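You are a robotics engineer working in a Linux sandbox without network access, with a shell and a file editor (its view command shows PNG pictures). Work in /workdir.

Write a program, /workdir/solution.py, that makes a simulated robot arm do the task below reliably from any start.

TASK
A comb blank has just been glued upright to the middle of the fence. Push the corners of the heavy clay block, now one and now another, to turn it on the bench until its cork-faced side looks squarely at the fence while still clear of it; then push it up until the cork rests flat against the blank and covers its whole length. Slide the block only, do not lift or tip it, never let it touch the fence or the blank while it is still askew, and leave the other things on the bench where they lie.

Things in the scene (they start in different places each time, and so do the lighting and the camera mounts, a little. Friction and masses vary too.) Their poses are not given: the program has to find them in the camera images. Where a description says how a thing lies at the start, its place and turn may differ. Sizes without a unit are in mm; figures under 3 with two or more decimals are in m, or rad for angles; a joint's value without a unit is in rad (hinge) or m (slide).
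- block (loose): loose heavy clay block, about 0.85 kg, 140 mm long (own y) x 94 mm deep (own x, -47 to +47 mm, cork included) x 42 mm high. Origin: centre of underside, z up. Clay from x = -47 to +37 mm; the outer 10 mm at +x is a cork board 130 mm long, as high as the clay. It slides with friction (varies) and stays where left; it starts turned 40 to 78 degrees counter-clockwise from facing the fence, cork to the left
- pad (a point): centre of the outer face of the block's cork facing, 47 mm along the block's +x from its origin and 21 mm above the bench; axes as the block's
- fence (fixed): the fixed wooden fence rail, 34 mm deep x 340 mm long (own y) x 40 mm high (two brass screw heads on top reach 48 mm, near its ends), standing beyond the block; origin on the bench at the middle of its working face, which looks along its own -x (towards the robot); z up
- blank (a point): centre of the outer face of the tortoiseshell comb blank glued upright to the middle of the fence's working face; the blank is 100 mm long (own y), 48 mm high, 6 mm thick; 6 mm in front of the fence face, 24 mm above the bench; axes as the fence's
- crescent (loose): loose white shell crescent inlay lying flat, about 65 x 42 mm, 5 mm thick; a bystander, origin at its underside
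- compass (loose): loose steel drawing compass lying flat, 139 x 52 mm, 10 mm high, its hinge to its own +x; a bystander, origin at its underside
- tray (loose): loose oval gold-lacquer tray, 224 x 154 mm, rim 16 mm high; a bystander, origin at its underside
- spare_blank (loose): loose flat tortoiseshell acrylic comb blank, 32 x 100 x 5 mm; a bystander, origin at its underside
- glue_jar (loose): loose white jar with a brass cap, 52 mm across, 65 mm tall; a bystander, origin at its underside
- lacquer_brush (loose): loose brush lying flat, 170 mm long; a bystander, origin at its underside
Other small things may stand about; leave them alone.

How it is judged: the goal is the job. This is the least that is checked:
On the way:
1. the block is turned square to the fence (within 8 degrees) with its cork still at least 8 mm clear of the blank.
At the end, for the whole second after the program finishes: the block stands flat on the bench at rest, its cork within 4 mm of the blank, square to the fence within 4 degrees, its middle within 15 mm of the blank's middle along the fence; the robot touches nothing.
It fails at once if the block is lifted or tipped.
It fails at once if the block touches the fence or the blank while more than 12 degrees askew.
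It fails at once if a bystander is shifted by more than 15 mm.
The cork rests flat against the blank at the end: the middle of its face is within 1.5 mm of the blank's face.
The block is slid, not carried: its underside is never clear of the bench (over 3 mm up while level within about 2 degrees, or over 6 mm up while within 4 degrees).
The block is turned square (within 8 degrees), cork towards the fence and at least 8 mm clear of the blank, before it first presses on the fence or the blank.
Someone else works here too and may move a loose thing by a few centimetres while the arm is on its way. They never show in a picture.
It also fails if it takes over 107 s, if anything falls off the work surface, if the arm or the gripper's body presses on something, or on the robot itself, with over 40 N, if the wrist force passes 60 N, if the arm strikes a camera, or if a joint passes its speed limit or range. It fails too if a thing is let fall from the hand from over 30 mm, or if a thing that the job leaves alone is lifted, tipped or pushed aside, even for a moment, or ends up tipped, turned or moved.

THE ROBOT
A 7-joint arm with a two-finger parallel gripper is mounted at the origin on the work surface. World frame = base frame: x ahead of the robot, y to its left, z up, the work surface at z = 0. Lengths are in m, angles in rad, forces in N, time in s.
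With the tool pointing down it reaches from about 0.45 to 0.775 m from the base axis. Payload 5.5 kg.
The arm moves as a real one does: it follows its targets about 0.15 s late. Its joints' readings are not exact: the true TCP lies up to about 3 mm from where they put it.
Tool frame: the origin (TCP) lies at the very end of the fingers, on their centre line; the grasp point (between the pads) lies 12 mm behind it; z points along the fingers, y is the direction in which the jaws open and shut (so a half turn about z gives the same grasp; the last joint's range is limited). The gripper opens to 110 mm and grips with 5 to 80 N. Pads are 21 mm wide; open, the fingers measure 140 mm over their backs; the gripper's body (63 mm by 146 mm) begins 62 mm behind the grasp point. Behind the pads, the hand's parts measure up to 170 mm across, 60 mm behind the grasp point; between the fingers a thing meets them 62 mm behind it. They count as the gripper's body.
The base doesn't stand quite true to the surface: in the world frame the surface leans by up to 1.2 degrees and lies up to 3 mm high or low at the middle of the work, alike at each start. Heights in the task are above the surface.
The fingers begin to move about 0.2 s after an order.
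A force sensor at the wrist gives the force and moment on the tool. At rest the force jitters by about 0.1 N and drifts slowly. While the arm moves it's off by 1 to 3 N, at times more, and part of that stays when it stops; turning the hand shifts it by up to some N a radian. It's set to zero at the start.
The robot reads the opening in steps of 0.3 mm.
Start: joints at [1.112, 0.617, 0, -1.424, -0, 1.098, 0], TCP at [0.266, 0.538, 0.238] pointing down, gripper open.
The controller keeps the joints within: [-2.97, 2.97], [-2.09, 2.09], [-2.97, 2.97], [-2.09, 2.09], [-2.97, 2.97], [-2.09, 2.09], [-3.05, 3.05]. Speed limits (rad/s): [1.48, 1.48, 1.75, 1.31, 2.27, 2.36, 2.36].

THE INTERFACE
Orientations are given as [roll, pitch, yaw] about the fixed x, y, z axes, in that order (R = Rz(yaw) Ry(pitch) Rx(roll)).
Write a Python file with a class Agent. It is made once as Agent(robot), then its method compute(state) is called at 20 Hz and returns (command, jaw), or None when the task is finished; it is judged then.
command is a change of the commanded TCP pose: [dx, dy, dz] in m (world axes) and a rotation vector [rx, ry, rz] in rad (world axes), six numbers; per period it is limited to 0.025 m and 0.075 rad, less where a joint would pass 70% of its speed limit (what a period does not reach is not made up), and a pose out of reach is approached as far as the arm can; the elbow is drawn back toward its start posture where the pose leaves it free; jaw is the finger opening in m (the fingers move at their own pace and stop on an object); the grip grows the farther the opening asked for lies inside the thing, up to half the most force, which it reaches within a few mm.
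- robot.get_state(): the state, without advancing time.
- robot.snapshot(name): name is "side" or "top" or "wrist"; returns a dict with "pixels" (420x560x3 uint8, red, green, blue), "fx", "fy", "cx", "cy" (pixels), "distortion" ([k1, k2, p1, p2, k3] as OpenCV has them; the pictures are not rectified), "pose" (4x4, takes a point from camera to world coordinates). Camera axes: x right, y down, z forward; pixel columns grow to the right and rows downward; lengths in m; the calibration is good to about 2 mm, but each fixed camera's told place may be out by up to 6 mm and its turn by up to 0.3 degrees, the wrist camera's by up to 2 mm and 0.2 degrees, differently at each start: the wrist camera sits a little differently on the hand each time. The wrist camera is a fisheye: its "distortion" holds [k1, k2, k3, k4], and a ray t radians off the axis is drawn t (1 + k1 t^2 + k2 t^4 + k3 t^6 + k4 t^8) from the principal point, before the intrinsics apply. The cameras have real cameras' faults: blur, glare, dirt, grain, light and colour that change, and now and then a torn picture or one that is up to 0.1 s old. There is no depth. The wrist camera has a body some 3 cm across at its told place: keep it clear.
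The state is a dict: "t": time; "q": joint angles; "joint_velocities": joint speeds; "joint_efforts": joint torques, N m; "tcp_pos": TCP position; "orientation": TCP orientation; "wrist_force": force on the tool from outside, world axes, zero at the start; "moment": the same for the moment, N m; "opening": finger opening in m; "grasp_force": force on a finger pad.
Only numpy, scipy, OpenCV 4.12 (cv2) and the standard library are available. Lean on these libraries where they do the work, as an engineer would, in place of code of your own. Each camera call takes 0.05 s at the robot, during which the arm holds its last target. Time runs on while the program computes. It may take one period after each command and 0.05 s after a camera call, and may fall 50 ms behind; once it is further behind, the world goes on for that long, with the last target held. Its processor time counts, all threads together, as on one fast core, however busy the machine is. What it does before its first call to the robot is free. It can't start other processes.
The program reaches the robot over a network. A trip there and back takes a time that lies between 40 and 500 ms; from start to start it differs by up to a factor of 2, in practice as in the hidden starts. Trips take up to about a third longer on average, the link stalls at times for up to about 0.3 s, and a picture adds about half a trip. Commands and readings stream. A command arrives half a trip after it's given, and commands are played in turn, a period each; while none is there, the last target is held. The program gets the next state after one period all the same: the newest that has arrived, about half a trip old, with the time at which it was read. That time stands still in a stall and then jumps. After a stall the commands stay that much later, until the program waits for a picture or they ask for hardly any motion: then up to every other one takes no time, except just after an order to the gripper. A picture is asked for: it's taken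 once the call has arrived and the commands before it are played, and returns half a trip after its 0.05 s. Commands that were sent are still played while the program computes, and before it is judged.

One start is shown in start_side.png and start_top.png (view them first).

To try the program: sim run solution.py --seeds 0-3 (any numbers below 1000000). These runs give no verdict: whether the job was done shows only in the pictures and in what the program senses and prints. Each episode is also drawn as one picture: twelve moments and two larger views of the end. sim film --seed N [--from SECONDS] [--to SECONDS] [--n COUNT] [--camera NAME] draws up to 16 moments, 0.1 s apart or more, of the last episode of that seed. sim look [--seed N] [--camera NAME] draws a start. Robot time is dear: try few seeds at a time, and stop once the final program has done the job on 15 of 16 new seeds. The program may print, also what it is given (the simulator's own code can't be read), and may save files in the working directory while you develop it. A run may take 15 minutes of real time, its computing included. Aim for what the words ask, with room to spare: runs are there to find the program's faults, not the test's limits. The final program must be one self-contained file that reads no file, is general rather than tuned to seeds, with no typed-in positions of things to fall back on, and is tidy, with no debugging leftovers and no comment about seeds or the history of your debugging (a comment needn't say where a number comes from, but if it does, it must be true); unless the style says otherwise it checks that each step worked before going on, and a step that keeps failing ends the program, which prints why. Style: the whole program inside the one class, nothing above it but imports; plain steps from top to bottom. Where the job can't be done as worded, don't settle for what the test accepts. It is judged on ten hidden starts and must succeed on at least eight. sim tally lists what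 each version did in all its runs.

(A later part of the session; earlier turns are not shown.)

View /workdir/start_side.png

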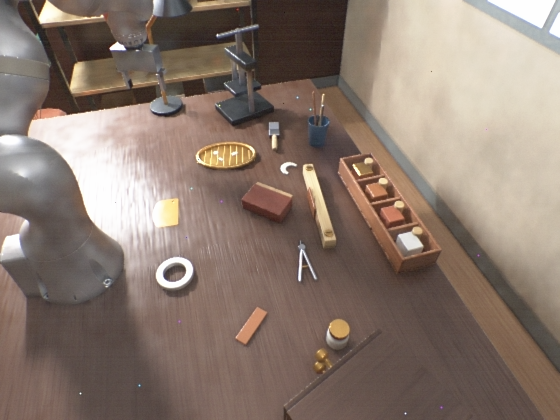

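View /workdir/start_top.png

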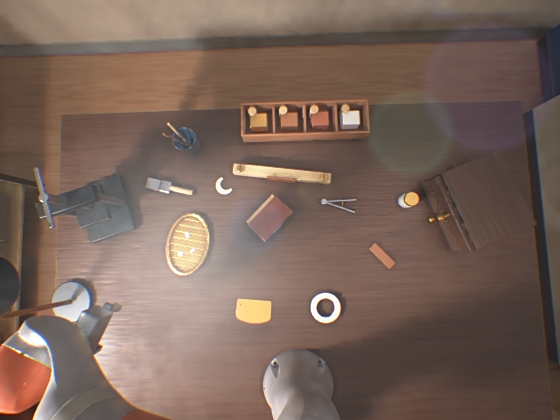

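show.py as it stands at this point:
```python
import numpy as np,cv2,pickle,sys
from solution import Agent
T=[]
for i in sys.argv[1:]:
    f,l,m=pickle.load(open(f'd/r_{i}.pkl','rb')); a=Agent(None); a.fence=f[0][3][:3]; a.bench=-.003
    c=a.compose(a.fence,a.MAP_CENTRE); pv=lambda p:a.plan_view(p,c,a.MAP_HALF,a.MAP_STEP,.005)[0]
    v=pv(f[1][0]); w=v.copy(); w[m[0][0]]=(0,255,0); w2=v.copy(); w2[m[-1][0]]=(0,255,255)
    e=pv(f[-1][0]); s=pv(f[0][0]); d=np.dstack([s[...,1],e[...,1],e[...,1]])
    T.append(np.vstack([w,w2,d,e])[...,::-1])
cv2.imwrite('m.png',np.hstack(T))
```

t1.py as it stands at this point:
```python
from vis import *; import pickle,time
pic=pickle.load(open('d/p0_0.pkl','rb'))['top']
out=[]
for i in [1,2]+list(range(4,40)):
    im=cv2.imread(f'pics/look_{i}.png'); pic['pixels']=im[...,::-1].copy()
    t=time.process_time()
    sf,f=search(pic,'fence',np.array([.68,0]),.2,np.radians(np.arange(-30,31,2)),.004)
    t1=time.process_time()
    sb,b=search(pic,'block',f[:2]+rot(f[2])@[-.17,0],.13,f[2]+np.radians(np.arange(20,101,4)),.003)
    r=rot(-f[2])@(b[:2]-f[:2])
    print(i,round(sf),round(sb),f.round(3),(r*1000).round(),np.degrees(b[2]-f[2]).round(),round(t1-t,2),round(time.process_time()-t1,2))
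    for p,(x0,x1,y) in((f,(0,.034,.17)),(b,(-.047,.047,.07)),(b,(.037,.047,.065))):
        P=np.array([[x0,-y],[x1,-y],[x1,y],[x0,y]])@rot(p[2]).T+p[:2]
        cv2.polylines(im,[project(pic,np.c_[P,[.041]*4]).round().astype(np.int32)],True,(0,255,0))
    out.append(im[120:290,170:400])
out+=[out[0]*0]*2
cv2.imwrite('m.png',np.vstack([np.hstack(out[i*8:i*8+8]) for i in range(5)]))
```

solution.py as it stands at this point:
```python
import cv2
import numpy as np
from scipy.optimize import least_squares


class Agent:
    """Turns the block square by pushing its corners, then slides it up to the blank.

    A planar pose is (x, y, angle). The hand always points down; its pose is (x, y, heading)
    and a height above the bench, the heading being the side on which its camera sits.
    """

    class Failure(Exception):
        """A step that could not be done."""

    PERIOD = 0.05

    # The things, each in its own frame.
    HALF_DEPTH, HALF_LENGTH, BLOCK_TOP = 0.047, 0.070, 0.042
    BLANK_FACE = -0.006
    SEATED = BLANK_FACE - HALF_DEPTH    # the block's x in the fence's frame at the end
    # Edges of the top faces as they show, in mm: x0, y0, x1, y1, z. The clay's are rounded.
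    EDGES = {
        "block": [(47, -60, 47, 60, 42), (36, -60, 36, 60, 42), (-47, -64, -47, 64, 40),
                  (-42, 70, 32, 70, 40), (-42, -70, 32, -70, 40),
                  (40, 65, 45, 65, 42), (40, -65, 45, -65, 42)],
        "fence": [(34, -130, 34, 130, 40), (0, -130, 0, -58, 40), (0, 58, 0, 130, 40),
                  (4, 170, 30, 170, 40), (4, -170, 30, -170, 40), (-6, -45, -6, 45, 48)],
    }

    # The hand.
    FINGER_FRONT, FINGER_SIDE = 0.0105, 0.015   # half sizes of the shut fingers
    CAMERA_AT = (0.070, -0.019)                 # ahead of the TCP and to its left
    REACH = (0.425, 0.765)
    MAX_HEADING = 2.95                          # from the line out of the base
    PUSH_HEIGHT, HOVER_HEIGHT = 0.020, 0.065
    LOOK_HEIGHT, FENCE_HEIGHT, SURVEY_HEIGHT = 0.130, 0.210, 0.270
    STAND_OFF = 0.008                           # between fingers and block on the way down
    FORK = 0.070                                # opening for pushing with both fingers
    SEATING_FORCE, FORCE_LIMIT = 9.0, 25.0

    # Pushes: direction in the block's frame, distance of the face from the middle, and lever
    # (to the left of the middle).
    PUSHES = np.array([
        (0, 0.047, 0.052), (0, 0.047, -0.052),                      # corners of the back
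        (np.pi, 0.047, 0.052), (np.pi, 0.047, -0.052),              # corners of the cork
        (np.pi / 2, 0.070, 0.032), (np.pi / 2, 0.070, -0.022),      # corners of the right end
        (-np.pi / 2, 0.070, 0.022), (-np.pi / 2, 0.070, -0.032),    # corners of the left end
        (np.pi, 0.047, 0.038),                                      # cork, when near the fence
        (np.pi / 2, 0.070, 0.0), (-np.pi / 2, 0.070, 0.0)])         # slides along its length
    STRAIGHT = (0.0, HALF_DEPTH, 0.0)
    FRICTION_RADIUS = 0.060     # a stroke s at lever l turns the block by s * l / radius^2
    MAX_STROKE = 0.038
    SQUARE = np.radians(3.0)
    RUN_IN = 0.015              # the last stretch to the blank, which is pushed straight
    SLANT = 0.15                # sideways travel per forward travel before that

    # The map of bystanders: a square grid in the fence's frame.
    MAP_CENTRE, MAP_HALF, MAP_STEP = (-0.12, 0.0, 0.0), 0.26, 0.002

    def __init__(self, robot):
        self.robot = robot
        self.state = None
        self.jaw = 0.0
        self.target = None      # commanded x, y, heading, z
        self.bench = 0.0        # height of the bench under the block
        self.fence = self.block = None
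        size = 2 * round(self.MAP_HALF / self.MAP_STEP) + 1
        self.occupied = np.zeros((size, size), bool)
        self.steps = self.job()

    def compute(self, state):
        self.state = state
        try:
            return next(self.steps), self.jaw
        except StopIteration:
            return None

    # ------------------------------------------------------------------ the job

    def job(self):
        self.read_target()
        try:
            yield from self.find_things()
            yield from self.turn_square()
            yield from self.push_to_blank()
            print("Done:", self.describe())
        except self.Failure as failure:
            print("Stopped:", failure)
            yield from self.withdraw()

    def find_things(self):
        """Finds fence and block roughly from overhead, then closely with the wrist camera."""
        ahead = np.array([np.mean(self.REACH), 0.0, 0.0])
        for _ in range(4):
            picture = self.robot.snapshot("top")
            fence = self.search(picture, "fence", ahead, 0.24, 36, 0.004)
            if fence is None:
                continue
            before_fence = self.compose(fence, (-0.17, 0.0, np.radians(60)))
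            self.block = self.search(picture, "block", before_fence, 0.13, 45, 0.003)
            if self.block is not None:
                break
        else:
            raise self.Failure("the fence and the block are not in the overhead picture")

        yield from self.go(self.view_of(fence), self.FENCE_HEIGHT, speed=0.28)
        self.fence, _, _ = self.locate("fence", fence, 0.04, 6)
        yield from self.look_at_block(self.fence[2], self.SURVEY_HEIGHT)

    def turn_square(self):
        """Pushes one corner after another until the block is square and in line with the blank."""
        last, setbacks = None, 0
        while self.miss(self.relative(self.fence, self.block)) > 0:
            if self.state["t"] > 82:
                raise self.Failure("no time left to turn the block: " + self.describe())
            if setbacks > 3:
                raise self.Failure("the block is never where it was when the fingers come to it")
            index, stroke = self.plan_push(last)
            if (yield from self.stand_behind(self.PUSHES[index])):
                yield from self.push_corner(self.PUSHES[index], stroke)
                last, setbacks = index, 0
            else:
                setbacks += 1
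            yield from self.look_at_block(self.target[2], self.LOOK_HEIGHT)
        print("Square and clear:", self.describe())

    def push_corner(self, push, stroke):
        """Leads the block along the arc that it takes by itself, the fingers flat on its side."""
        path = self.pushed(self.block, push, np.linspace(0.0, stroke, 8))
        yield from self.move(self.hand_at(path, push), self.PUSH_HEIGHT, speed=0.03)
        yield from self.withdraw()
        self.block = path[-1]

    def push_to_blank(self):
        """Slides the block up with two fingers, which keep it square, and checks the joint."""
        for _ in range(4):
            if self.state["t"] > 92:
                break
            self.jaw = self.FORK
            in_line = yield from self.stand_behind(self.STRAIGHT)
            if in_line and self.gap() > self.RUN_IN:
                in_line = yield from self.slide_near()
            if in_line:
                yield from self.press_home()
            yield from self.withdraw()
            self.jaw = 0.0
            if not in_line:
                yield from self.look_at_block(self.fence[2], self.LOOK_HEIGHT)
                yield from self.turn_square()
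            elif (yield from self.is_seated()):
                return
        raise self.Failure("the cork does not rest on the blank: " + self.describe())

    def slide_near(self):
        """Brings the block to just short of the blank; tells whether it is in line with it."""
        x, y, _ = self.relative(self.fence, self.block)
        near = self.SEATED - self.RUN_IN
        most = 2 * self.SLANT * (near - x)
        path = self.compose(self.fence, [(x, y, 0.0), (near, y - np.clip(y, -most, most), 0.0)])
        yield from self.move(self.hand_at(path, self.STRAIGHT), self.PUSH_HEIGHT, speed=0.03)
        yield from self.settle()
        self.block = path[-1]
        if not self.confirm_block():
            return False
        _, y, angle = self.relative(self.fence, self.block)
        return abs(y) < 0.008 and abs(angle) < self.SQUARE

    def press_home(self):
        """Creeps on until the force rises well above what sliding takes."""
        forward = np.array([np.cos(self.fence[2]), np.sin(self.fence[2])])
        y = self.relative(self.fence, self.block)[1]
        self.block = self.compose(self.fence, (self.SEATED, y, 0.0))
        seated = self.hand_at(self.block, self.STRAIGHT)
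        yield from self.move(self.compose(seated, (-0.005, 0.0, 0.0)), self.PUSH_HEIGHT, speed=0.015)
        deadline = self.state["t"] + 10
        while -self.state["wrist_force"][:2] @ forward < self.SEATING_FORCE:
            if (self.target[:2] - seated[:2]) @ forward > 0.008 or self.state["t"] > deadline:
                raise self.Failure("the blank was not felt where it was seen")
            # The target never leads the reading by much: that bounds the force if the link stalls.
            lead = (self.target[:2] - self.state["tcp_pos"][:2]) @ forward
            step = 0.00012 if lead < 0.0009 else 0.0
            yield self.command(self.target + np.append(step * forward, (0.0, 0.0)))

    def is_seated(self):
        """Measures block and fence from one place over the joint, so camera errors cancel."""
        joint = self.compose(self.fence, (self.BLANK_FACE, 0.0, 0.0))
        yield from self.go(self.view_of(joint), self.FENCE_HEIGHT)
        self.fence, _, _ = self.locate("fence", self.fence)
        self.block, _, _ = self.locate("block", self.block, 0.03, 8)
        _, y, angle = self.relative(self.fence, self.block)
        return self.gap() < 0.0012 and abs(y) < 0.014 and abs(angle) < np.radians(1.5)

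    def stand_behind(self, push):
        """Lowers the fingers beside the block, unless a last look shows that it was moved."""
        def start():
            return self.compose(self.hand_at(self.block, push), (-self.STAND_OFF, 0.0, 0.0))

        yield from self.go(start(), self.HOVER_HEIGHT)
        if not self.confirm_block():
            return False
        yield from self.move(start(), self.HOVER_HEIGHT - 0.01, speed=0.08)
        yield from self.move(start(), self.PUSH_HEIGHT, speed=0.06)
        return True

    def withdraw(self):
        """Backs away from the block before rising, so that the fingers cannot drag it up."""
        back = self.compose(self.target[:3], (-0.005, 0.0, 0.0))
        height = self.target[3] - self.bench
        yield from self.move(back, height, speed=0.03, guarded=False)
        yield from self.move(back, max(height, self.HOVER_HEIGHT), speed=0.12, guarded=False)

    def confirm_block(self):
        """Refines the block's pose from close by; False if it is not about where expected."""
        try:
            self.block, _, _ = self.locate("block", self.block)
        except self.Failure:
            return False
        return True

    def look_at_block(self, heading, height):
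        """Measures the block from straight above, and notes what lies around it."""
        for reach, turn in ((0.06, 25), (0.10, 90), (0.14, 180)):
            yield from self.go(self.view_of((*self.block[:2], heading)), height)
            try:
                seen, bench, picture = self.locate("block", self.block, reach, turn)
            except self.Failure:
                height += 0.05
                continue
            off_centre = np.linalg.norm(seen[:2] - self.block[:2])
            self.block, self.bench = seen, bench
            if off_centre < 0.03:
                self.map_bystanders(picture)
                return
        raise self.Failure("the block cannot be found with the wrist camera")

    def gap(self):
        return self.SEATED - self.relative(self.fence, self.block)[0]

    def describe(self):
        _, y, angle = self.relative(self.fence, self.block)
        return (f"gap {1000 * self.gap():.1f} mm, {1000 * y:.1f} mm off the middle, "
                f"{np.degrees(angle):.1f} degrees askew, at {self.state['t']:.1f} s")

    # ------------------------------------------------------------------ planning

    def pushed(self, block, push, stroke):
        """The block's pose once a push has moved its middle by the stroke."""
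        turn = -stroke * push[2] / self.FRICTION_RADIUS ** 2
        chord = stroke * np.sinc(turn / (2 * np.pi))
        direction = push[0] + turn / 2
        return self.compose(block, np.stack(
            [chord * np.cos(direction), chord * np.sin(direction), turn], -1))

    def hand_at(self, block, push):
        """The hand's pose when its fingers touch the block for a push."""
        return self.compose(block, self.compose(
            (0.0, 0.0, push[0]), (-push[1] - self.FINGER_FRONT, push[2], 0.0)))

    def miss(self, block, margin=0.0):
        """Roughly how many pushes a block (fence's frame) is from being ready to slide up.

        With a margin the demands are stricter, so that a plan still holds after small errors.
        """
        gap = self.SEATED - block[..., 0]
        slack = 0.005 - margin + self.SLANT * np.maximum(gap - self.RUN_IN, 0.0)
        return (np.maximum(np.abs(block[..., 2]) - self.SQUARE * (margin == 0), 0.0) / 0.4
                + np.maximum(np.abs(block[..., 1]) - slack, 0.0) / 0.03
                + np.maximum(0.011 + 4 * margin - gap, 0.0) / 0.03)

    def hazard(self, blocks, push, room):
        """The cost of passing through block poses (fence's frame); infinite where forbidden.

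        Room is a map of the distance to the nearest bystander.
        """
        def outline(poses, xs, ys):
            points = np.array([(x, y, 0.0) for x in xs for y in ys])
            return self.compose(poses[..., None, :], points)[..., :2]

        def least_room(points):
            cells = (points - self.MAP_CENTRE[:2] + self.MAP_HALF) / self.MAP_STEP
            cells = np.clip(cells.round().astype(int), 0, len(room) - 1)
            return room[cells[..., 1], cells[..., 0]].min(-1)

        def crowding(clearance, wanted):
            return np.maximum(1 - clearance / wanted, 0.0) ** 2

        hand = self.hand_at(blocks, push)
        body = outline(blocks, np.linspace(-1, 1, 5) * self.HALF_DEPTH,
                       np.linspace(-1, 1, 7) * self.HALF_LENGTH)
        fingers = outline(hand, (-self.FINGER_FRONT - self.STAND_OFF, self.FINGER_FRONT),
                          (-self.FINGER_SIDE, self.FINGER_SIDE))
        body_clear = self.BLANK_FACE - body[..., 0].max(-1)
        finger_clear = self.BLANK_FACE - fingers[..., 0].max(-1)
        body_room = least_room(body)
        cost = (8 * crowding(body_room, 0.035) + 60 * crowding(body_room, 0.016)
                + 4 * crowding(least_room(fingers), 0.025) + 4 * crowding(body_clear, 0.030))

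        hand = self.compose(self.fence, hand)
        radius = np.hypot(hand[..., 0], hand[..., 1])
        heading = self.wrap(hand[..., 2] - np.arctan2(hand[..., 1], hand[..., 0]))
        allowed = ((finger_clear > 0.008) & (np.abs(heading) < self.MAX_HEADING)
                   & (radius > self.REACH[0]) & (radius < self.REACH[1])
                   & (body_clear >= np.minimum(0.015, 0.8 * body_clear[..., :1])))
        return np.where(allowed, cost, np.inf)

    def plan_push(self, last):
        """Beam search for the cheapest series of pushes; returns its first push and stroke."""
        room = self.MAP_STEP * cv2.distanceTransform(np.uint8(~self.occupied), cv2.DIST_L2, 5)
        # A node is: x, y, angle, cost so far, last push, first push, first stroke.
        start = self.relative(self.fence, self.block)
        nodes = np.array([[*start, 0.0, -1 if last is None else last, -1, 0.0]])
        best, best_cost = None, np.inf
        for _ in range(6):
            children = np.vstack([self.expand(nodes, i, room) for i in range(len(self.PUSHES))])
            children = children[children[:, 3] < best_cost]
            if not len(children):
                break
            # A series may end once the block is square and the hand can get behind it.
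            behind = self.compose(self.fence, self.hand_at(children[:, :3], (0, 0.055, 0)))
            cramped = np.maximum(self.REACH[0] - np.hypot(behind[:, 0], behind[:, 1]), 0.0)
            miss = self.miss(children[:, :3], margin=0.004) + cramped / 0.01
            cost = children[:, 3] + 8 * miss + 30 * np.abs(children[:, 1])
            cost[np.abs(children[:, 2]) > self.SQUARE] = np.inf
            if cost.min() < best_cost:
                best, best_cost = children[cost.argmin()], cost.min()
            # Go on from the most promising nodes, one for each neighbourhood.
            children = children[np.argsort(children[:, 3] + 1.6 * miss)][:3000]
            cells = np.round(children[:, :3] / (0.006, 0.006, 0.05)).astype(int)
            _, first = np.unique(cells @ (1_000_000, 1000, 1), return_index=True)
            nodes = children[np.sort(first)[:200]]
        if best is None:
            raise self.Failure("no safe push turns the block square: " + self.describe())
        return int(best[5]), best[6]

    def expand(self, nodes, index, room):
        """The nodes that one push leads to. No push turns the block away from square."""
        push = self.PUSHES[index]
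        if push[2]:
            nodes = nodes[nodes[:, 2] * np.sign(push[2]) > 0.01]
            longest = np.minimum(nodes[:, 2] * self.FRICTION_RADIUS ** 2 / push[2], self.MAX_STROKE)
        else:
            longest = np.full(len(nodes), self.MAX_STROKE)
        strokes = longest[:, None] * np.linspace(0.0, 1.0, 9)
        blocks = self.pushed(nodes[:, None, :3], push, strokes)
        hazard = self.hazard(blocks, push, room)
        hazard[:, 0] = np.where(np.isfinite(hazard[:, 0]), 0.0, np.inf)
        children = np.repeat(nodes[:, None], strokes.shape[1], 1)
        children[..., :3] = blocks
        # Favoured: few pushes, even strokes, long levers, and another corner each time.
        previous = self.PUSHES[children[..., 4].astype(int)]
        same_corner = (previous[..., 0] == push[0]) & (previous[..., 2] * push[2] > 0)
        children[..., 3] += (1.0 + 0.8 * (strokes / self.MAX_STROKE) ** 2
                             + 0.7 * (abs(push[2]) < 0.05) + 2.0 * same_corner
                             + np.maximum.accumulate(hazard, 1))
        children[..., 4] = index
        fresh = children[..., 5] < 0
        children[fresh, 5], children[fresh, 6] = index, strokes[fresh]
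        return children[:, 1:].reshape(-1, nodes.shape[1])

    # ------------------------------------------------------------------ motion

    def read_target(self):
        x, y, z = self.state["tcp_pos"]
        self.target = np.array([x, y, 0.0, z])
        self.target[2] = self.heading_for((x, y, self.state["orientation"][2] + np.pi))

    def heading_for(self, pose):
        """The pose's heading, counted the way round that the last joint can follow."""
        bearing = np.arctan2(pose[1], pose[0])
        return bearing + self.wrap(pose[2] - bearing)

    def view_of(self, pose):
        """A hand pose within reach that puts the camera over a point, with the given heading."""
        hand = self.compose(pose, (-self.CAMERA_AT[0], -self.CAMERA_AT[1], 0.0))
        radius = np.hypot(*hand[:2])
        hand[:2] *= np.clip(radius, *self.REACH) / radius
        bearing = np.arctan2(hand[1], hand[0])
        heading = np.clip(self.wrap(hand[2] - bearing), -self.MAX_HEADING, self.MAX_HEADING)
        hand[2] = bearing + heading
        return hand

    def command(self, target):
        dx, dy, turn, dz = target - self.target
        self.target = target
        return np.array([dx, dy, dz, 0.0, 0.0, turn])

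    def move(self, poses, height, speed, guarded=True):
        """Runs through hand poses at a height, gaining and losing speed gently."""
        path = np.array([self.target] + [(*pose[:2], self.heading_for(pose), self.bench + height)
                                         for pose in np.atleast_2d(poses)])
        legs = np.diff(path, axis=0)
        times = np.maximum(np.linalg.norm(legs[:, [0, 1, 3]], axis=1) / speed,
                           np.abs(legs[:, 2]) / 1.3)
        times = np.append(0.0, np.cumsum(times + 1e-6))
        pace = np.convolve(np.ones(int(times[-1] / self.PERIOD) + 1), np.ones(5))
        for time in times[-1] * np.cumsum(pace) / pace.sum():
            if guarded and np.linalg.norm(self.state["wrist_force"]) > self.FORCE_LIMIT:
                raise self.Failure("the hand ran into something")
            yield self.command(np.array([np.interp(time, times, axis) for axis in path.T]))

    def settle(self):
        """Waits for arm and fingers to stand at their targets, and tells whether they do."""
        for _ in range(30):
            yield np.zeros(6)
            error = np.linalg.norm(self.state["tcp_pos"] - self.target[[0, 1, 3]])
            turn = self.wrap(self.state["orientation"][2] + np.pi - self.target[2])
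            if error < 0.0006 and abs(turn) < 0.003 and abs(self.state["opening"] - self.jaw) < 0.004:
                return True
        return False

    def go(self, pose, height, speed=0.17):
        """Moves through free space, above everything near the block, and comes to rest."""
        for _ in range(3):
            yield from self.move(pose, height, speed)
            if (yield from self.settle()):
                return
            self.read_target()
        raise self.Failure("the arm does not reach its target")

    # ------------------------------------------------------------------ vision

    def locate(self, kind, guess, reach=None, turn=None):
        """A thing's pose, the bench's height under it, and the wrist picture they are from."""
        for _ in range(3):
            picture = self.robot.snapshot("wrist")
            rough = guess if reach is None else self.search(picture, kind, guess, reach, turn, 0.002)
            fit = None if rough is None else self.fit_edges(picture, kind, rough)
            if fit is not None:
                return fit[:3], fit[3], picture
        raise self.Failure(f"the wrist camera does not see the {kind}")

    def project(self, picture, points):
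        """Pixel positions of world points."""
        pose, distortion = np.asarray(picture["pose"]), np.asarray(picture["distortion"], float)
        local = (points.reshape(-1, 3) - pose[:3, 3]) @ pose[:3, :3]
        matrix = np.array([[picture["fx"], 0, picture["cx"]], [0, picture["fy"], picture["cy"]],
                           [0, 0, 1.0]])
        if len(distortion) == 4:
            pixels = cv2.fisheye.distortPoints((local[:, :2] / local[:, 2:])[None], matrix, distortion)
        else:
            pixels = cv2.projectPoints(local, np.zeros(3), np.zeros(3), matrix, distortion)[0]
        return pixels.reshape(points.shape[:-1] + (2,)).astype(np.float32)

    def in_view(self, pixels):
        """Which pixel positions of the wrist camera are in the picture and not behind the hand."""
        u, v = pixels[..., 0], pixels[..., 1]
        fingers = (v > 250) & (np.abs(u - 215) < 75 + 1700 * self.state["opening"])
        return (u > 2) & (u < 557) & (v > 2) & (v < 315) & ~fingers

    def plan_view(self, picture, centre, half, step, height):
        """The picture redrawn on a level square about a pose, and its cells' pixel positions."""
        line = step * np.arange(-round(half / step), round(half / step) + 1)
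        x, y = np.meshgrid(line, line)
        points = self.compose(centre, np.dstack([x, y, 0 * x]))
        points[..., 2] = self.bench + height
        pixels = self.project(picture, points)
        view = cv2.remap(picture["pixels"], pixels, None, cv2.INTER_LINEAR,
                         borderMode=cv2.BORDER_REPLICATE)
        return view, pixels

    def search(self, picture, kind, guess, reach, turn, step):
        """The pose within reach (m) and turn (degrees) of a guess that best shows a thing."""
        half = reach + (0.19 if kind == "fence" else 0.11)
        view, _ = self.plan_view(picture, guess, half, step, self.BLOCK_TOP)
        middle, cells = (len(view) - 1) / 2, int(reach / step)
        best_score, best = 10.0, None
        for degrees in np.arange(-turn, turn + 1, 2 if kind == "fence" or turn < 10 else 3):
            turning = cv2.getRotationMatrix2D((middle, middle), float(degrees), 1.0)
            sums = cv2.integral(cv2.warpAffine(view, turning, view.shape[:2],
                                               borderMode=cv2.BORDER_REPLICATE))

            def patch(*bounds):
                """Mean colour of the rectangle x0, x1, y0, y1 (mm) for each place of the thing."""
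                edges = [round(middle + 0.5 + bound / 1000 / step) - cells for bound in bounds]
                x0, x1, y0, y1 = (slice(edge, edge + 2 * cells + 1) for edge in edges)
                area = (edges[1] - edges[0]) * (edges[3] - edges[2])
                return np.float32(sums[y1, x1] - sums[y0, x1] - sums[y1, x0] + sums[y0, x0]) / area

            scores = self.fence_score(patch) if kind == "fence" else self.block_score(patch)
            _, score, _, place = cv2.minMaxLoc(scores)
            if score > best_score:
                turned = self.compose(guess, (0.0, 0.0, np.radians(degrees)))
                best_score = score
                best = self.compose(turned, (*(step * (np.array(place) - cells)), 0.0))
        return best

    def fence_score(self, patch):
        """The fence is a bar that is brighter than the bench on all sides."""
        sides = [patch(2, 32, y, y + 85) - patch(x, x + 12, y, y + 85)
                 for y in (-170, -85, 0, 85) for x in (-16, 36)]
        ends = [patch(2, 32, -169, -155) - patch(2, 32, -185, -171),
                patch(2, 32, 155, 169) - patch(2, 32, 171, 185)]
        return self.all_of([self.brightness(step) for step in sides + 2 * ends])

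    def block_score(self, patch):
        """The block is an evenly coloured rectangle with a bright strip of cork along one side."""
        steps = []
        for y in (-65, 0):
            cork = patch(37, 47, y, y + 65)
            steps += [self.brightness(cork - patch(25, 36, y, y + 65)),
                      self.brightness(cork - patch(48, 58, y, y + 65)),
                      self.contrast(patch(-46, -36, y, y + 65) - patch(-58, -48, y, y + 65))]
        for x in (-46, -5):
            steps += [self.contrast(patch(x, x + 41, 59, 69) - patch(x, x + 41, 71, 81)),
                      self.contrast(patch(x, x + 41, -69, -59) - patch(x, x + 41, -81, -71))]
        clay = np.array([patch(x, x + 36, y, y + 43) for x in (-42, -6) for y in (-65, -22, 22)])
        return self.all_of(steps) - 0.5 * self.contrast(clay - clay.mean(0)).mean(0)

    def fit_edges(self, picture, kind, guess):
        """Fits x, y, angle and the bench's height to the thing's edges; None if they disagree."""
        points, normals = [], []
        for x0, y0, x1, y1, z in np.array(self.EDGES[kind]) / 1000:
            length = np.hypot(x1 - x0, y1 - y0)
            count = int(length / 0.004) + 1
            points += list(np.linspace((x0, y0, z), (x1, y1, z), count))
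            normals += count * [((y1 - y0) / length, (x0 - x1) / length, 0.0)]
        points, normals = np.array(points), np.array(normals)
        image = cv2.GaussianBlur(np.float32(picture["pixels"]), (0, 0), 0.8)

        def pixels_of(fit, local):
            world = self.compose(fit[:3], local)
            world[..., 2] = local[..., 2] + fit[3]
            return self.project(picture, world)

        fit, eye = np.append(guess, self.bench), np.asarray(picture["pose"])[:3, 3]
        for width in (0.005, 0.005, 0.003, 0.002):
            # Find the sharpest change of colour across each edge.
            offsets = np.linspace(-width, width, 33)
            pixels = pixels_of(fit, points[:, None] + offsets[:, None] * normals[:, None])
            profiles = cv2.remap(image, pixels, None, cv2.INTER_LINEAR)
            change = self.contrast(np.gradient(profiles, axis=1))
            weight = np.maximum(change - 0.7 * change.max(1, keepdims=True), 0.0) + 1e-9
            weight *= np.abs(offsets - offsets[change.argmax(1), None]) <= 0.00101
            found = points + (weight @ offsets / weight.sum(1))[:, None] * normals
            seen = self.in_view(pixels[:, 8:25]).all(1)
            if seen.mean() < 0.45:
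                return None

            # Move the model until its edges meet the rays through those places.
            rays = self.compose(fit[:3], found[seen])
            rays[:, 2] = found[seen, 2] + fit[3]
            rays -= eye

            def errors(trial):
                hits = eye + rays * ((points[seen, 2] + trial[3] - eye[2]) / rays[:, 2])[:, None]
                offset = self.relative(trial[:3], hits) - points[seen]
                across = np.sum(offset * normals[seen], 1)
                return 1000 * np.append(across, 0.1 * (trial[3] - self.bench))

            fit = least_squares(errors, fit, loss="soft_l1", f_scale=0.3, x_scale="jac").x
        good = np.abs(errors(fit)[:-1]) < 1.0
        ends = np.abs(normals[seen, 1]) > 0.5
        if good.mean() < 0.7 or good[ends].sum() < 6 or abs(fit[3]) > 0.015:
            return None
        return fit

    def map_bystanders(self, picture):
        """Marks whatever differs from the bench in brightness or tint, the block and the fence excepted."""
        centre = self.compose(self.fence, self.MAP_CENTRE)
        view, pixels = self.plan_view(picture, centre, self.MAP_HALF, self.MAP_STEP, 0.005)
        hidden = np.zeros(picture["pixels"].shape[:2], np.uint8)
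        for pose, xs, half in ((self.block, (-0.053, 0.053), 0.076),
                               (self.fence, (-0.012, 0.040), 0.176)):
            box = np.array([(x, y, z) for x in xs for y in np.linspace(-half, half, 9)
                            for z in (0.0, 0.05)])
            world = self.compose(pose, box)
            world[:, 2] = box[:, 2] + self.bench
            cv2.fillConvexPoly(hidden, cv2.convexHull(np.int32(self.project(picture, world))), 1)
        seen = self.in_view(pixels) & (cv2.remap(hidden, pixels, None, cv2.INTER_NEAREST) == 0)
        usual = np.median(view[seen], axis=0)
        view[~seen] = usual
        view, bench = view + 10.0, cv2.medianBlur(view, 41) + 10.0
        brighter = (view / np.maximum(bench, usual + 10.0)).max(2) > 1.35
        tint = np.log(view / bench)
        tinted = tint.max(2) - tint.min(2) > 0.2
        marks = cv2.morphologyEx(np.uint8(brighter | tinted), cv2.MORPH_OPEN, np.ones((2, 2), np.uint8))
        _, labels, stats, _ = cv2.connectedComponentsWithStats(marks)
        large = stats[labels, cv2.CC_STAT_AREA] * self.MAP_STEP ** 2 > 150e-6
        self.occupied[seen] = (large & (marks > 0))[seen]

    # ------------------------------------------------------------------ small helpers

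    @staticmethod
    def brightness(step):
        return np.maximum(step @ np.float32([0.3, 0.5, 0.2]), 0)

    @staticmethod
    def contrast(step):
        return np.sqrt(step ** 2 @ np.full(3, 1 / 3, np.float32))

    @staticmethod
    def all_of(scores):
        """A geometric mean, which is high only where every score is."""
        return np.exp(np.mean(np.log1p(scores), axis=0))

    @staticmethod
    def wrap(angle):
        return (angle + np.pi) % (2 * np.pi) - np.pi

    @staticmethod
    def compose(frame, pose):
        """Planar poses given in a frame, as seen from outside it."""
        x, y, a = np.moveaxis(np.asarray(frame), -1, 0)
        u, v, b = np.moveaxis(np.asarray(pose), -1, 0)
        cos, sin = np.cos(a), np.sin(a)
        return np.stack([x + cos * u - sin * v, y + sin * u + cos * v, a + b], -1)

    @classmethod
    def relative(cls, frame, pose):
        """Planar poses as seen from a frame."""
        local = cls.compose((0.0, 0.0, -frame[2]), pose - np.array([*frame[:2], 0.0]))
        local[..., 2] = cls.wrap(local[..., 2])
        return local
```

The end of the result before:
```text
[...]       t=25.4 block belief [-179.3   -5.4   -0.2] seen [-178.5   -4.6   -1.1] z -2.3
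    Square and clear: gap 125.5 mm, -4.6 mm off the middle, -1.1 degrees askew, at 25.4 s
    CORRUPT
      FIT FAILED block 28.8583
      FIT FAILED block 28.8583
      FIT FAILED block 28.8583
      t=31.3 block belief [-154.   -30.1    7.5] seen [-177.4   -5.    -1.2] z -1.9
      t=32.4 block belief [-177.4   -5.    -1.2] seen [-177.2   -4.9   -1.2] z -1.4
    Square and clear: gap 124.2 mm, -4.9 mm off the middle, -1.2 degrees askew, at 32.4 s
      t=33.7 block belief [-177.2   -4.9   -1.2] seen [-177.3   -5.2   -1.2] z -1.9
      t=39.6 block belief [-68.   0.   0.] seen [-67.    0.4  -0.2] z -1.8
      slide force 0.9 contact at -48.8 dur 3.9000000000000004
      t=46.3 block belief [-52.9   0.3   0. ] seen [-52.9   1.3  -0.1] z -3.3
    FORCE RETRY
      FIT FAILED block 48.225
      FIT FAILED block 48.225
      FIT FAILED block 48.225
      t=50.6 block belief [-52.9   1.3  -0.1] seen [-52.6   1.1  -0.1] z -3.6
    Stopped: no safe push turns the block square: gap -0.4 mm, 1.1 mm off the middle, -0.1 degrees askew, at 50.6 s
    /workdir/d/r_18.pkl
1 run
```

```bash
cd /workdir; cat > t4.py <<'E'
import numpy as np,cv2,pickle,glob
src=open('solution.py').read().replace("        ends = np.abs","        self.G=(good,seen,points,normals,errors(fit)[:-1])\n        ends = np.abs")
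exec(src)
np.set_printoptions(precision=2,suppress=True,linewidth=200)
own=np.concatenate([[k]*(int(np.hypot(e[2]-e[0],e[3]-e[1])/1000/.004)+1) for k,e in enumerate(Agent.EDGES['block'])])
def st(a):
    g,s=a.G[:2]; return np.array([g.mean()]+[g[own[s]==k].mean() if (own[s]==k).sum()>7 else 1 for k in range(5)])
S=[];A=[]
for i in range(8,19):
    f,l,m=pickle.load(open(f'd/r_{i}.pkl','rb'))
    for n,(pic,kind,g,fit,bench,state) in enumerate(f):
        if kind!='block': continue
        a=Agent(None); a.state=state; a.bench=bench
        r=a.fit_edges(pic,kind,g)
        if i==18: print(state['t'],r is None,st(a)); 
        if i==18 and abs(state['t']-48.2)<.1: cv2.imwrite('m.png',cv2.resize(pic['pixels'][...,::-1],None,fx=2,fy=2)); E=a.G
        if i==18: continue
        S.append(st(a))
        for d in((.011,0,0),(-.011,0,0),(0,.012,0)):
            q=a.fit_edges(pic,kind,a.compose(r[:3],d))
            if q is not None and np.hypot(*(q-r)[:2])>.003: A.append(st(a))
S=np.array(S);A=np.array(A); print(len(S)); print(np.percentile(S,[0,2,10,50],axis=0)); print(len(A)); print(A[:20])
for k in range(5): print(k,E[4][own[E[1]]==k].round(1))
E
python3 t4.py
```

View /workdir/m.png

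```text
5.6333 False [0.88 1.   0.94 0.91 1.   0.58]
8.4333 True [0.64 0.62 0.26 0.83 1.   0.95]
8.4333 True [0.68 0.79 0.26 0.83 1.   0.95]
8.4333 False [0.74 0.83 0.35 0.88 1.   0.95]
14.5083 False [0.95 1.   0.87 1.   1.   1.  ]
19.0583 False [0.82 1.   0.84 0.61 1.   0.63]
25.3833 False [0.89 1.   1.   0.67 0.84 0.95]
28.8583 True [0.43 0.55 0.42 0.48 0.47 0.16]
28.8583 True [0.43 0.52 0.29 0.48 0.58 0.32]
28.8583 True [0.51 0.52 0.42 0.52 0.42 0.74]
31.2917 False [0.93 1.   1.   0.97 0.79 0.79]
32.375 False [0.88 1.   1.   0.73 0.63 0.95]
33.7 False [0.91 1.   1.   0.97 0.63 0.74]
39.5917 False [0.9  1.   1.   1.   0.78 0.74]
46.2833 False [0.91 0.65 1.   1.   0.95 1.  ]
48.225 True [0.69 0.19 1.   0.91 0.53 0.74]
48.225 True [0.69 0.19 1.   0.94 0.58 0.63]
48.225 True [0.69 0.19 1.   0.94 0.58 0.63]
50.5583 False [0.74 0.39 1.   0.76 0.53 1.  ]
96
[[0.79 0.32 0.65 0.33 0.53 0.33]
 [0.81 0.86 0.77 0.45 0.58 0.47]
 [0.84 0.96 0.94 0.59 0.79 0.61]
 [0.93 1.   1.   0.88 0.95 0.95]]
176
[[0.7  1.   0.45 0.58 0.95 0.74]
 [0.82 1.   0.9  0.91 0.79 0.42]
 [0.77 1.   0.38 0.96 0.79 1.  ]
 [0.77 1.   1.   0.54 0.47 1.  ]
 [0.83 0.84 1.   0.73 0.79 1.  ]
 [0.74 1.   0.45 0.76 0.89 1.  ]
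 [0.8  0.97 0.97 0.76 0.42 0.68]
 [0.76 1.   1.   0.42 0.84 1.  ]
 [0.76 0.94 0.97 0.85 0.26 0.42]
 [0.74 1.   0.39 0.79 0.79 0.89]
 [0.73 0.94 0.94 0.64 0.68 0.37]
 [0.74 1.   1.   0.48 0.63 0.79]
 [0.82 0.97 0.94 0.91 0.47 0.63]
 [0.8  0.97 0.94 0.88 0.58 0.42]
 [0.74 1.   0.42 0.73 0.89 0.89]
 [0.8  0.94 0.97 0.94 0.47 0.47]
 [0.71 0.97 0.48 0.7  0.89 0.63]
 [0.76 0.94 0.87 0.94 0.37 0.47]
 [0.72 0.42 0.97 0.58 0.89 0.89]
 [0.74 1.   0.39 1.   0.95 0.94]]
0 [-0.  -0.1  1.4  1.4  1.5  1.4  1.5  1.5  1.4  1.4  1.5  1.5  1.4  1.4  1.3  1.5  1.4  1.4  1.4  1.4  1.4  1.5  1.4  1.4  1.4  1.4  1.4 -0.6 -0.3 -0.3 -0.4]
1 [-0.  -0.1 -0.2  0.  -0.2 -0.1 -0.1 -0.2 -0.3 -0.2 -0.  -0.1 -0.1 -0.3 -0.3 -0.2 -0.1 -0.4 -0.2 -0.4 -0.2 -0.3 -0.4 -0.4 -0.2 -0.2 -0.3 -0.3 -0.4 -0.3 -0.3]
2 [-0.1 -0.1 -0.1  0.  -0.1 -0.3  1.3  1.3 -0.3 -0.4 -0.4 -0.4 -0.5 -0.5 -0.5 -0.6 -0.6 -0.6 -0.6 -0.7 -0.7 -0.7 -0.4  0.5  0.6  0.6  0.5  0.5  0.5  0.5  0.5  0.5  0.5]
3 [ 0.  -0.  -0.  -0.1 -0.2  0.1 -0.  -0.2  0.1 -0.2  1.2 -0.   1.1  1.2  1.3  1.4  1.4  1.5  1.4]
4 [ 0.4  0.2  0.3  0.7  0.1 -0.4  0.5 -0.4  0.5 -0.8 -0.8 -1.  -1.1 -1.2 -1.3 -1.3 -1.3 -1.3 -1.4]
```

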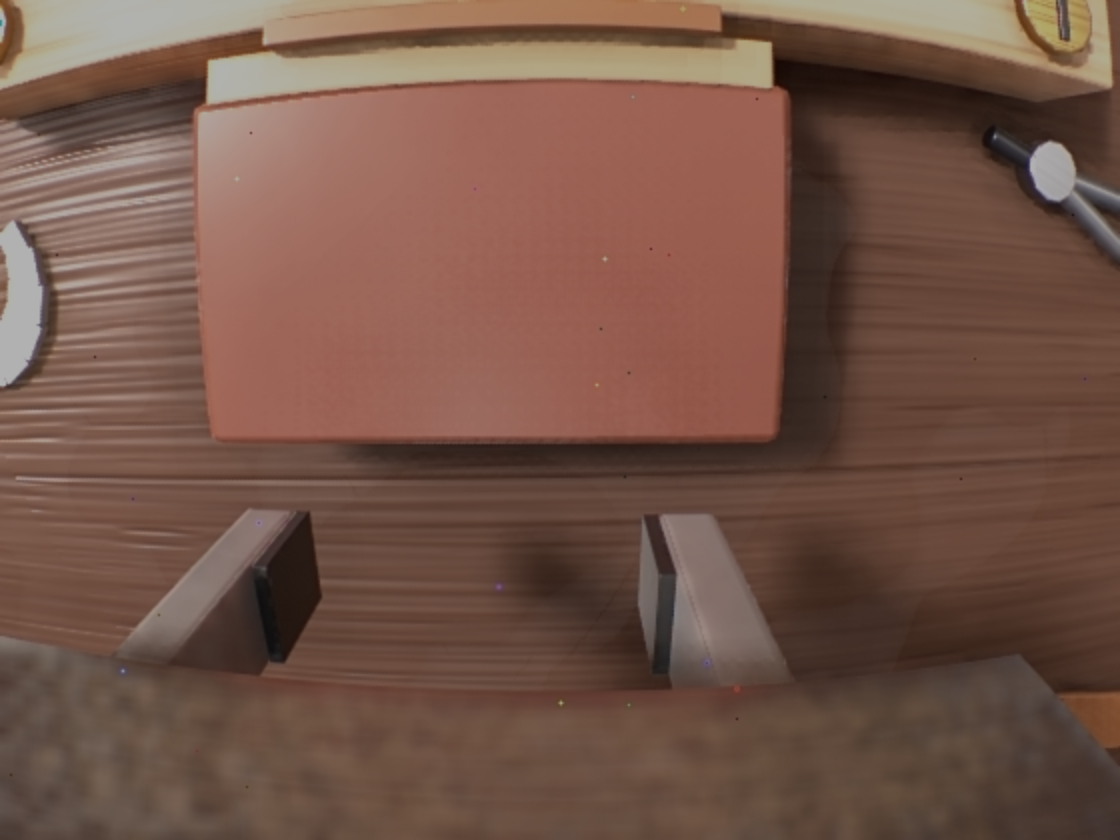

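```bash
cd /workdir; python3 - <<'E'
s=open('solution.py').read()
def rep(a,b):
    global s
    assert a in s,a
    s=s.replace(a,b)
def between(a,b,new):
    global s
    i=s.index(a); j=s.index(b,i); s=s[:i]+new+s[j:]
rep('''        try:
            self.block, _, _ = self.locate("block", self.block)
        except self.Failure:
            return False
        return True
''','''        try:
            seen, _, _ = self.locate("block", self.block, 0.05, 8)
        except self.Failure:
            return False
        change = self.relative(self.block, seen)
        self.block = seen
        return np.hypot(*change[:2]) < 0.008 and abs(change[2]) < self.SQUARE
''')
rep("def locate(self, kind, guess, reach=None, turn=None):","def locate(self, kind, guess, reach, turn):")
rep("rough = guess if reach is None else self.search(","rough = self.search(")
rep('self.locate("fence", self.fence)','self.locate("fence", self.fence, 0.01, 2)')
rep('''        view, _ = self.plan_view(picture, guess, half, step, self.BLOCK_TOP)
''','''        view, pixels = self.plan_view(picture, guess, half, step, self.BLOCK_TOP)
        view = np.dstack([view, np.ones(view.shape[:2], np.uint8)])
        if self.is_fisheye(picture):
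            view[~self.in_view(pixels)] = 0
''')
rep('''            sums = cv2.integral(cv2.warpAffine(view, turning, view.shape[:2],
                                               borderMode=cv2.BORDER_REPLICATE))
''','''            sums = cv2.integral(cv2.warpAffine(view, turning, view.shape[:2],
                                               flags=cv2.INTER_NEAREST))
''')
between('''                """Mean colour of the rectangle''','''            scores = self.fence_score''','''                """Mean colour of a rectangle (x0, x1, y0, y1 in mm) for each place of the thing.

                It is NaN where the rectangle is mostly out of view.
                """
                edges = [round(middle + 0.5 + bound / 1000 / step) - cells for bound in bounds]
                x0, x1, y0, y1 = (slice(edge, edge + 2 * cells + 1) for edge in edges)
                area = (edges[1] - edges[0]) * (edges[3] - edges[2])
                total = np.float32(sums[y1, x1] - sums[y0, x1] - sums[y1, x0] + sums[y0, x0])
                return total[..., :3] / np.where(total[..., 3:] > 0.3 * area, total[..., 3:], np.nan)

''')
rep('''        return self.all_of(steps) - 0.5 * self.contrast(clay - clay.mean(0)).mean(0)''','''        uneven = np.nan_to_num(self.contrast(clay - clay.mean(0)).mean(0), nan=20.0)
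        return self.all_of(steps) - 0.5 * uneven''')
rep('''        """A geometric mean, which is high only where every score is."""
        return np.exp(np.mean(np.log1p(scores), axis=0))''','''        """A geometric mean, which is high only where every score is; NaN counts as a weak one."""
        return np.exp(np.mean(np.log1p(np.nan_to_num(scores, nan=8.0)), axis=0))''')
rep("        if len(distortion) == 4:","        if self.is_fisheye(picture):")
rep('''    @staticmethod
    def brightness''','''    @staticmethod
    def is_fisheye(picture):
        return len(picture["distortion"]) == 4

    @staticmethod
    def brightness''')
rep("for width in (0.005, 0.005, 0.003, 0.002):","for width in (0.005, 0.004, 0.004):")
rep("[:-1]) < 1.0","[:-1]) < 1.7")
rep('''                yield from self.look_at_block(self.fence[2], self.LOOK_HEIGHT)
                yield from self.turn_square()
''','''                yield from self.look_at_block(self.fence[2], self.LOOK_HEIGHT)
                if not self.is_in_line():
                    yield from self.turn_square()
''')
rep('''        if not self.confirm_block():
            return False
        _, y, angle = self.relative(self.fence, self.block)
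        return abs(y) < 0.008 and abs(angle) < self.SQUARE
''','''        return self.confirm_block() and self.is_in_line()
''')
rep('''    def gap(self):''','''    def is_in_line(self):
        _, y, angle = self.relative(self.fence, self.block)
        return abs(y) < 0.008 and abs(angle) < self.SQUARE

    def gap(self):''')
open('solution.py','w').write(s)
E
cat > t5.py <<'E'
import numpy as np,cv2,pickle,glob,time
src=open('solution.py').read().replace("        ends = np.abs","        self.G=good.mean()\n        ends = np.abs").replace("        return best\n\n    def fence","        self.S=best_score; return best\n\n    def fence")
exec(src)
np.set_printoptions(precision=2,suppress=True,linewidth=200)
rng=np.random.default_rng(0);S=[];n=bad=none=0;T=[];far=0
for i in range(6,19):
    f,l,m=pickle.load(open(f'd/r_{i}.pkl','rb'))
    for k,(pic,kind,g,fit,bench,state) in enumerate(f):
        if fit is None or (i==18 and k<6) or (i==7 and k>8): continue
        a=Agent(None); a.state=state; a.bench=bench
        def loc(g):
            t=time.process_time(); r=a.search(pic,kind,g,.05,8,.002); r= None if r is None else a.fit_edges(pic,kind,r); T.append(time.process_time()-t); return r
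        r=loc(fit[:3]+rng.normal(0,1,3)*[.002,.002,.01])
        if r is None or np.hypot(*(r-fit)[:2])>.0015: print('TRUE MISS',i,k,kind,a.S,r,fit); continue
        S.append((a.S,a.G,np.degrees(abs(r[2]-fit[2]))))
        if kind=='fence': continue
        for d in((.011,0,0),(-.011,0,0),(0,.012,0),(.03,.02,.1),(-.02,-.03,-.1),(0,.06,0),(.06,0,.3),(0,0,.3)):
            g=a.compose(r[:3],d); q=loc(g); n+=1
            if q is None: none+=1
            elif np.hypot(*(q-r)[:2])>.003 or abs(q[2]-r[2])>.03:
                bad+=1; c=a.relative(g,q[:3])
                if np.hypot(*c[:2])<.008 and abs(c[2])<a.SQUARE: far+=1; print('ACCEPT',i,k,d,a.S,a.G)
print(len(S),np.percentile(S,[0,2,10,50,100],axis=0),n,none,bad,far,np.mean(T))
# overhead detector
pic=pickle.load(open('d/p0_0.pkl','rb'))['top']; a=Agent(None); o=[]
for i in [1,2]+list(range(4,40)):
    pic['pixels']=cv2.imread(f'pics/look_{i}.png')[...,::-1].copy()
    f=a.search(pic,'fence',np.array([.595,0,0]),.24,36,.004); s=a.S; b=a.search(pic,'block',a.compose(f,(-.17,0,1.047)),.13,45,.003); o.append(np.r_[s,a.S,f,a.relative(f,b)*[1e3,1e3,57.3]])
print(np.min(o,0),np.max(o,0))
E
OMP_NUM_THREADS=1 python3 t5.py
```

```text
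TRUE MISS 10 6 block 19.85014533996582 [ 0.56  0.06 -0.18 -0.  ] [ 0.55  0.05 -0.18 -0.  ]
TRUE MISS 14 9 block 10.249204635620117 None [ 0.65  0.03 -0.18 -0.  ]
TRUE MISS 15 9 block 10.0 None [ 0.62  0.06 -0.07 -0.  ]
TRUE MISS 16 9 block 10.929323196411133 None [ 0.61  0.01 -0.14 -0.  ]
144 [[13.04  0.82  0.  ]
 [19.48  0.84  0.  ]
 [26.82  0.92  0.  ]
 [41.63  0.99  0.01]
 [75.86  1.    0.21]] 960 149 108 0 0.028236134588447693
[  29.85   26.97    0.65   -0.11   -0.21 -153.62  -33.9    38.99] [ 125.16   82.36    0.74    0.12    0.17 -124.03   34.9    77.99]
```

```bash
cd /workdir; cat > t6.py <<'E'
import numpy as np,cv2,pickle
from solution import Agent
O=[]
for i,k in((10,6),(10,4),(16,2),(8,2)):
    f,l,m=pickle.load(open(f'd/r_{i}.pkl','rb')); pic,kind,g,fit,bench,state=f[k]
    a=Agent(None); a.state=state; a.bench=bench; im=pic['pixels'].copy(); rng=np.random.default_rng(1)
    for n in range(8):
        r=a.search(pic,kind,fit[:3]+rng.normal(0,1,3)*[.002,.002,.01],.05,8,.002); q=a.fit_edges(pic,kind,r)
        print(i,k,(a.relative(fit[:3],r)*[1e3,1e3,57]).round(1),None if q is None else (a.relative(fit[:3],q[:3])*[1e3,1e3,57]).round(1))
    O.append(im[...,::-1])
cv2.imwrite('m.png',np.vstack([np.hstack(O[:2]),np.hstack(O[2:])]))
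E
python3 t6.py
```

View /workdir/m.png

```text
10 6 [ 0.3 11.7  0.2] [-0.   8.4 -0.1]
10 6 [ 1.1 11.3  0.3] [ 0.1  8.4 -0. ]
10 6 [ 0.7 13.   0.2] [ 0.1  8.5 -0. ]
10 6 [ 0.5 12.2  0.3] [ 0.1  8.4 -0. ]
10 6 [ 0.7 11.4 -0.3] [ 0.1  8.5 -0. ]
10 6 [ 1.2 12.3 -0.2] [ 0.1  8.5 -0. ]
10 6 [ 0.6 11.2  0. ] [-0.   8.4 -0.1]
10 6 [ 0.9 12.5  0.6] [ 0.1  8.4 -0.1]
10 4 [0.7 3.6 0.2] [ 0.  0. -0.]
10 4 [-0.6  3.9  0.3] [-0. -0. -0.]
10 4 [1.  3.2 0.2] [ 0.  0. -0.]
10 4 [0.6 4.  0.3] [ 0.  0. -0.]
10 4 [ 0.5  3.7 -0.3] [ 0.  0. -0.]
10 4 [1.1 4.  1.8] [ 0.  0. -0.]
10 4 [0.4 3.5 0. ] [ 0.  0. -0.]
10 4 [-0.5  4.6  0.6] [-0. -0. -0.]
16 2 [-0.3 -5.4  0.2] [ 0. -0. -0.]
16 2 [-0.4  1.1  0.3] [ 0. -0. -0.]
16 2 [-0.3 -4.4 -3.8] [ 0. -0. -0.]
16 2 [ 0.2 -4.4 -3.7] [ 0.  0. -0.]
16 2 [ 0.7 -5.1 -0.3] [ 0. -0. -0.]
16 2 [ 0.9  1.2 -0.2] [ 0.  0. -0.]
16 2 [ 0.6 -5.2  0. ] [ 0.  0. -0.]
16 2 [-0.8 -3.7 -3.4] [ 0.  0. -0.]
8 2 [-0.4  5.  -1.8] [ 0.1  0.1 -0. ]
8 2 [ 0.9 -1.   0.3] [ 0.2  0.2 -0. ]
8 2 [-0.2 -0.4  0.2] [ 0.1  0.1 -0. ]
8 2 [ 0.5 -0.3  0.3] [ 0.1  0.1 -0. ]
8 2 [ 0.6 -1.4 -0.3] [ 0.1  0.1 -0. ]
8 2 [ 1.  -0.6 -0.2] [ 0.1  0.1 -0. ]
8 2 [0.4 4.5 0. ] [-0. -0. -0.]
8 2 [1.  4.4 0.6] [ 0.2  0.2 -0. ]
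```

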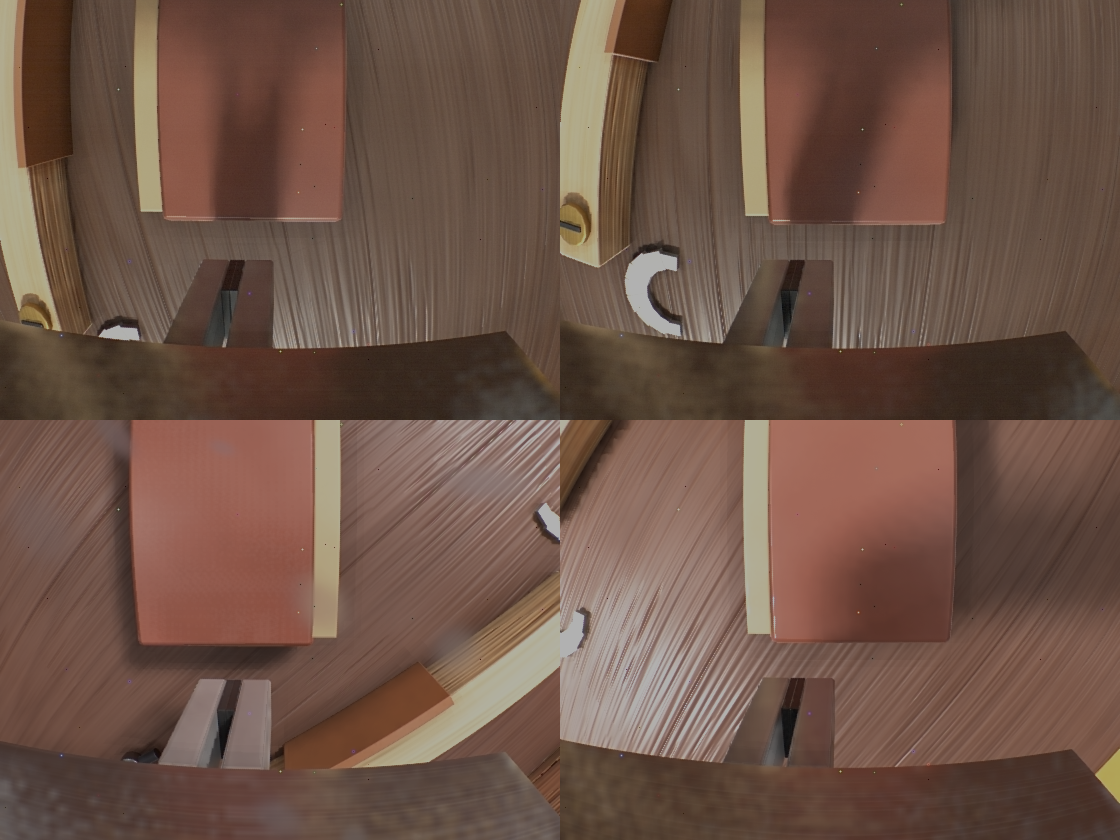

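```bash
cd /workdir; python3 - <<'E'
s=open('solution.py').read()
def rep(a,b):
    global s
    assert a in s,a
    s=s.replace(a,b)
def between(a,b,new):
    global s
    i=s.index(a); j=s.index(b,i); s=s[:i]+new+s[j:]
between("        clay = np.array([patch","    def fit_edges",'''        steps += [self.brightness(patch(37, 47, 53, 65) - patch(37, 47, 65, 77)),
                  self.brightness(patch(37, 47, -65, -53) - patch(37, 47, -77, -65))]
        clay = [patch(x, x + 36, y, y + 43) for x in (-42, -6) for y in (-65, -22, 22)]
        uneven = np.nan_to_num(self.contrast(clay - patch(-42, 30, -65, 65))).mean(0)
        return self.all_of(steps) - 0.5 * uneven

''')
between("    def push_to_blank","    def press_home",'''    def push_to_blank(self):
        """Slides the block up with two fingers, which keep it square, and checks the joint."""
        for _ in range(6):
            if self.state["t"] > 92:
                break
            self.jaw = self.FORK
            found = yield from self.stand_behind(self.STRAIGHT)
            if found and self.gap() > self.RUN_IN + 0.006:
                yield from self.slide_near()
            elif found and self.is_in_line():
                yield from self.press_home()
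                if (yield from self.is_seated()):
                    return
            else:
                yield from self.withdraw()
                self.jaw = 0.0
                yield from self.look_at_block(self.fence[2], self.LOOK_HEIGHT)
                if not self.is_in_line():
                    yield from self.turn_square()
        raise self.Failure("the cork does not rest on the blank: " + self.describe())

    def slide_near(self):
        """Brings the block in line with the blank and a little short of it."""
        x, y, _ = self.relative(self.fence, self.block)
        near = self.SEATED - self.RUN_IN
        most = 2 * self.SLANT * (near - x)
        path = self.compose(self.fence, [(x, y, 0.0), (near, y - np.clip(y, -most, most), 0.0)])
        yield from self.move(self.hand_at(path, self.STRAIGHT), self.PUSH_HEIGHT, speed=0.03)
        yield from self.withdraw()
        self.block = path[-1]

''')
rep('''            yield self.command(self.target + np.append(step * forward, (0.0, 0.0)))
''','''            yield self.command(self.target + np.append(step * forward, (0.0, 0.0)))
        yield from self.withdraw()
''')
rep('''        joint = self.compose(''','''        self.jaw = 0.0
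        joint = self.compose(''')
rep("good[ends].sum() < 6","good[ends].sum() < max(6, 0.55 * ends.sum())")
open('solution.py','w').write(s)
E
python3 t6.py | awk 'NR%3==0'; OMP_NUM_THREADS=1 python3 t5.py
```

```text
10 6 [0.7 1.  0.2] [ 0.1 -0.   0. ]
10 6 [-0.8  0.3 -0.2] [0.1 0.  0.1]
10 4 [ 0.7 -0.4  0.2] [ 0.  0. -0.]
10 4 [0.6 0.  0.3] [-0. -0. -0.]
10 4 [ 0.4 -0.5  0. ] [ 0.  0. -0.]
16 2 [-0.4 -0.9  0.3] [ 0.  0. -0.]
16 2 [ 0.8 -1.1 -0.3] [ 0. -0. -0.]
16 2 [ 1.5  0.2 -1.4] [ 0. -0. -0.]
8 2 [-0.2 -0.4  0.2] [ 0.1  0.1 -0. ]
8 2 [ 1.  -0.6 -0.2] [ 0.1  0.1 -0. ]
TRUE MISS 15 9 block 10.72652530670166 None [ 0.62  0.06 -0.07 -0.  ]
147 [[13.56  0.82  0.  ]
 [19.99  0.84  0.  ]
 [27.22  0.92  0.  ]
 [45.4   0.99  0.01]
 [75.86  1.    0.21]] 984 231 45 0 0.029987315433745654
[  29.85   25.93    0.65   -0.11   -0.21 -153.62  -33.9    41.99] [ 125.16   84.84    0.74    0.12    0.17 -124.03   34.9    77.99]
```

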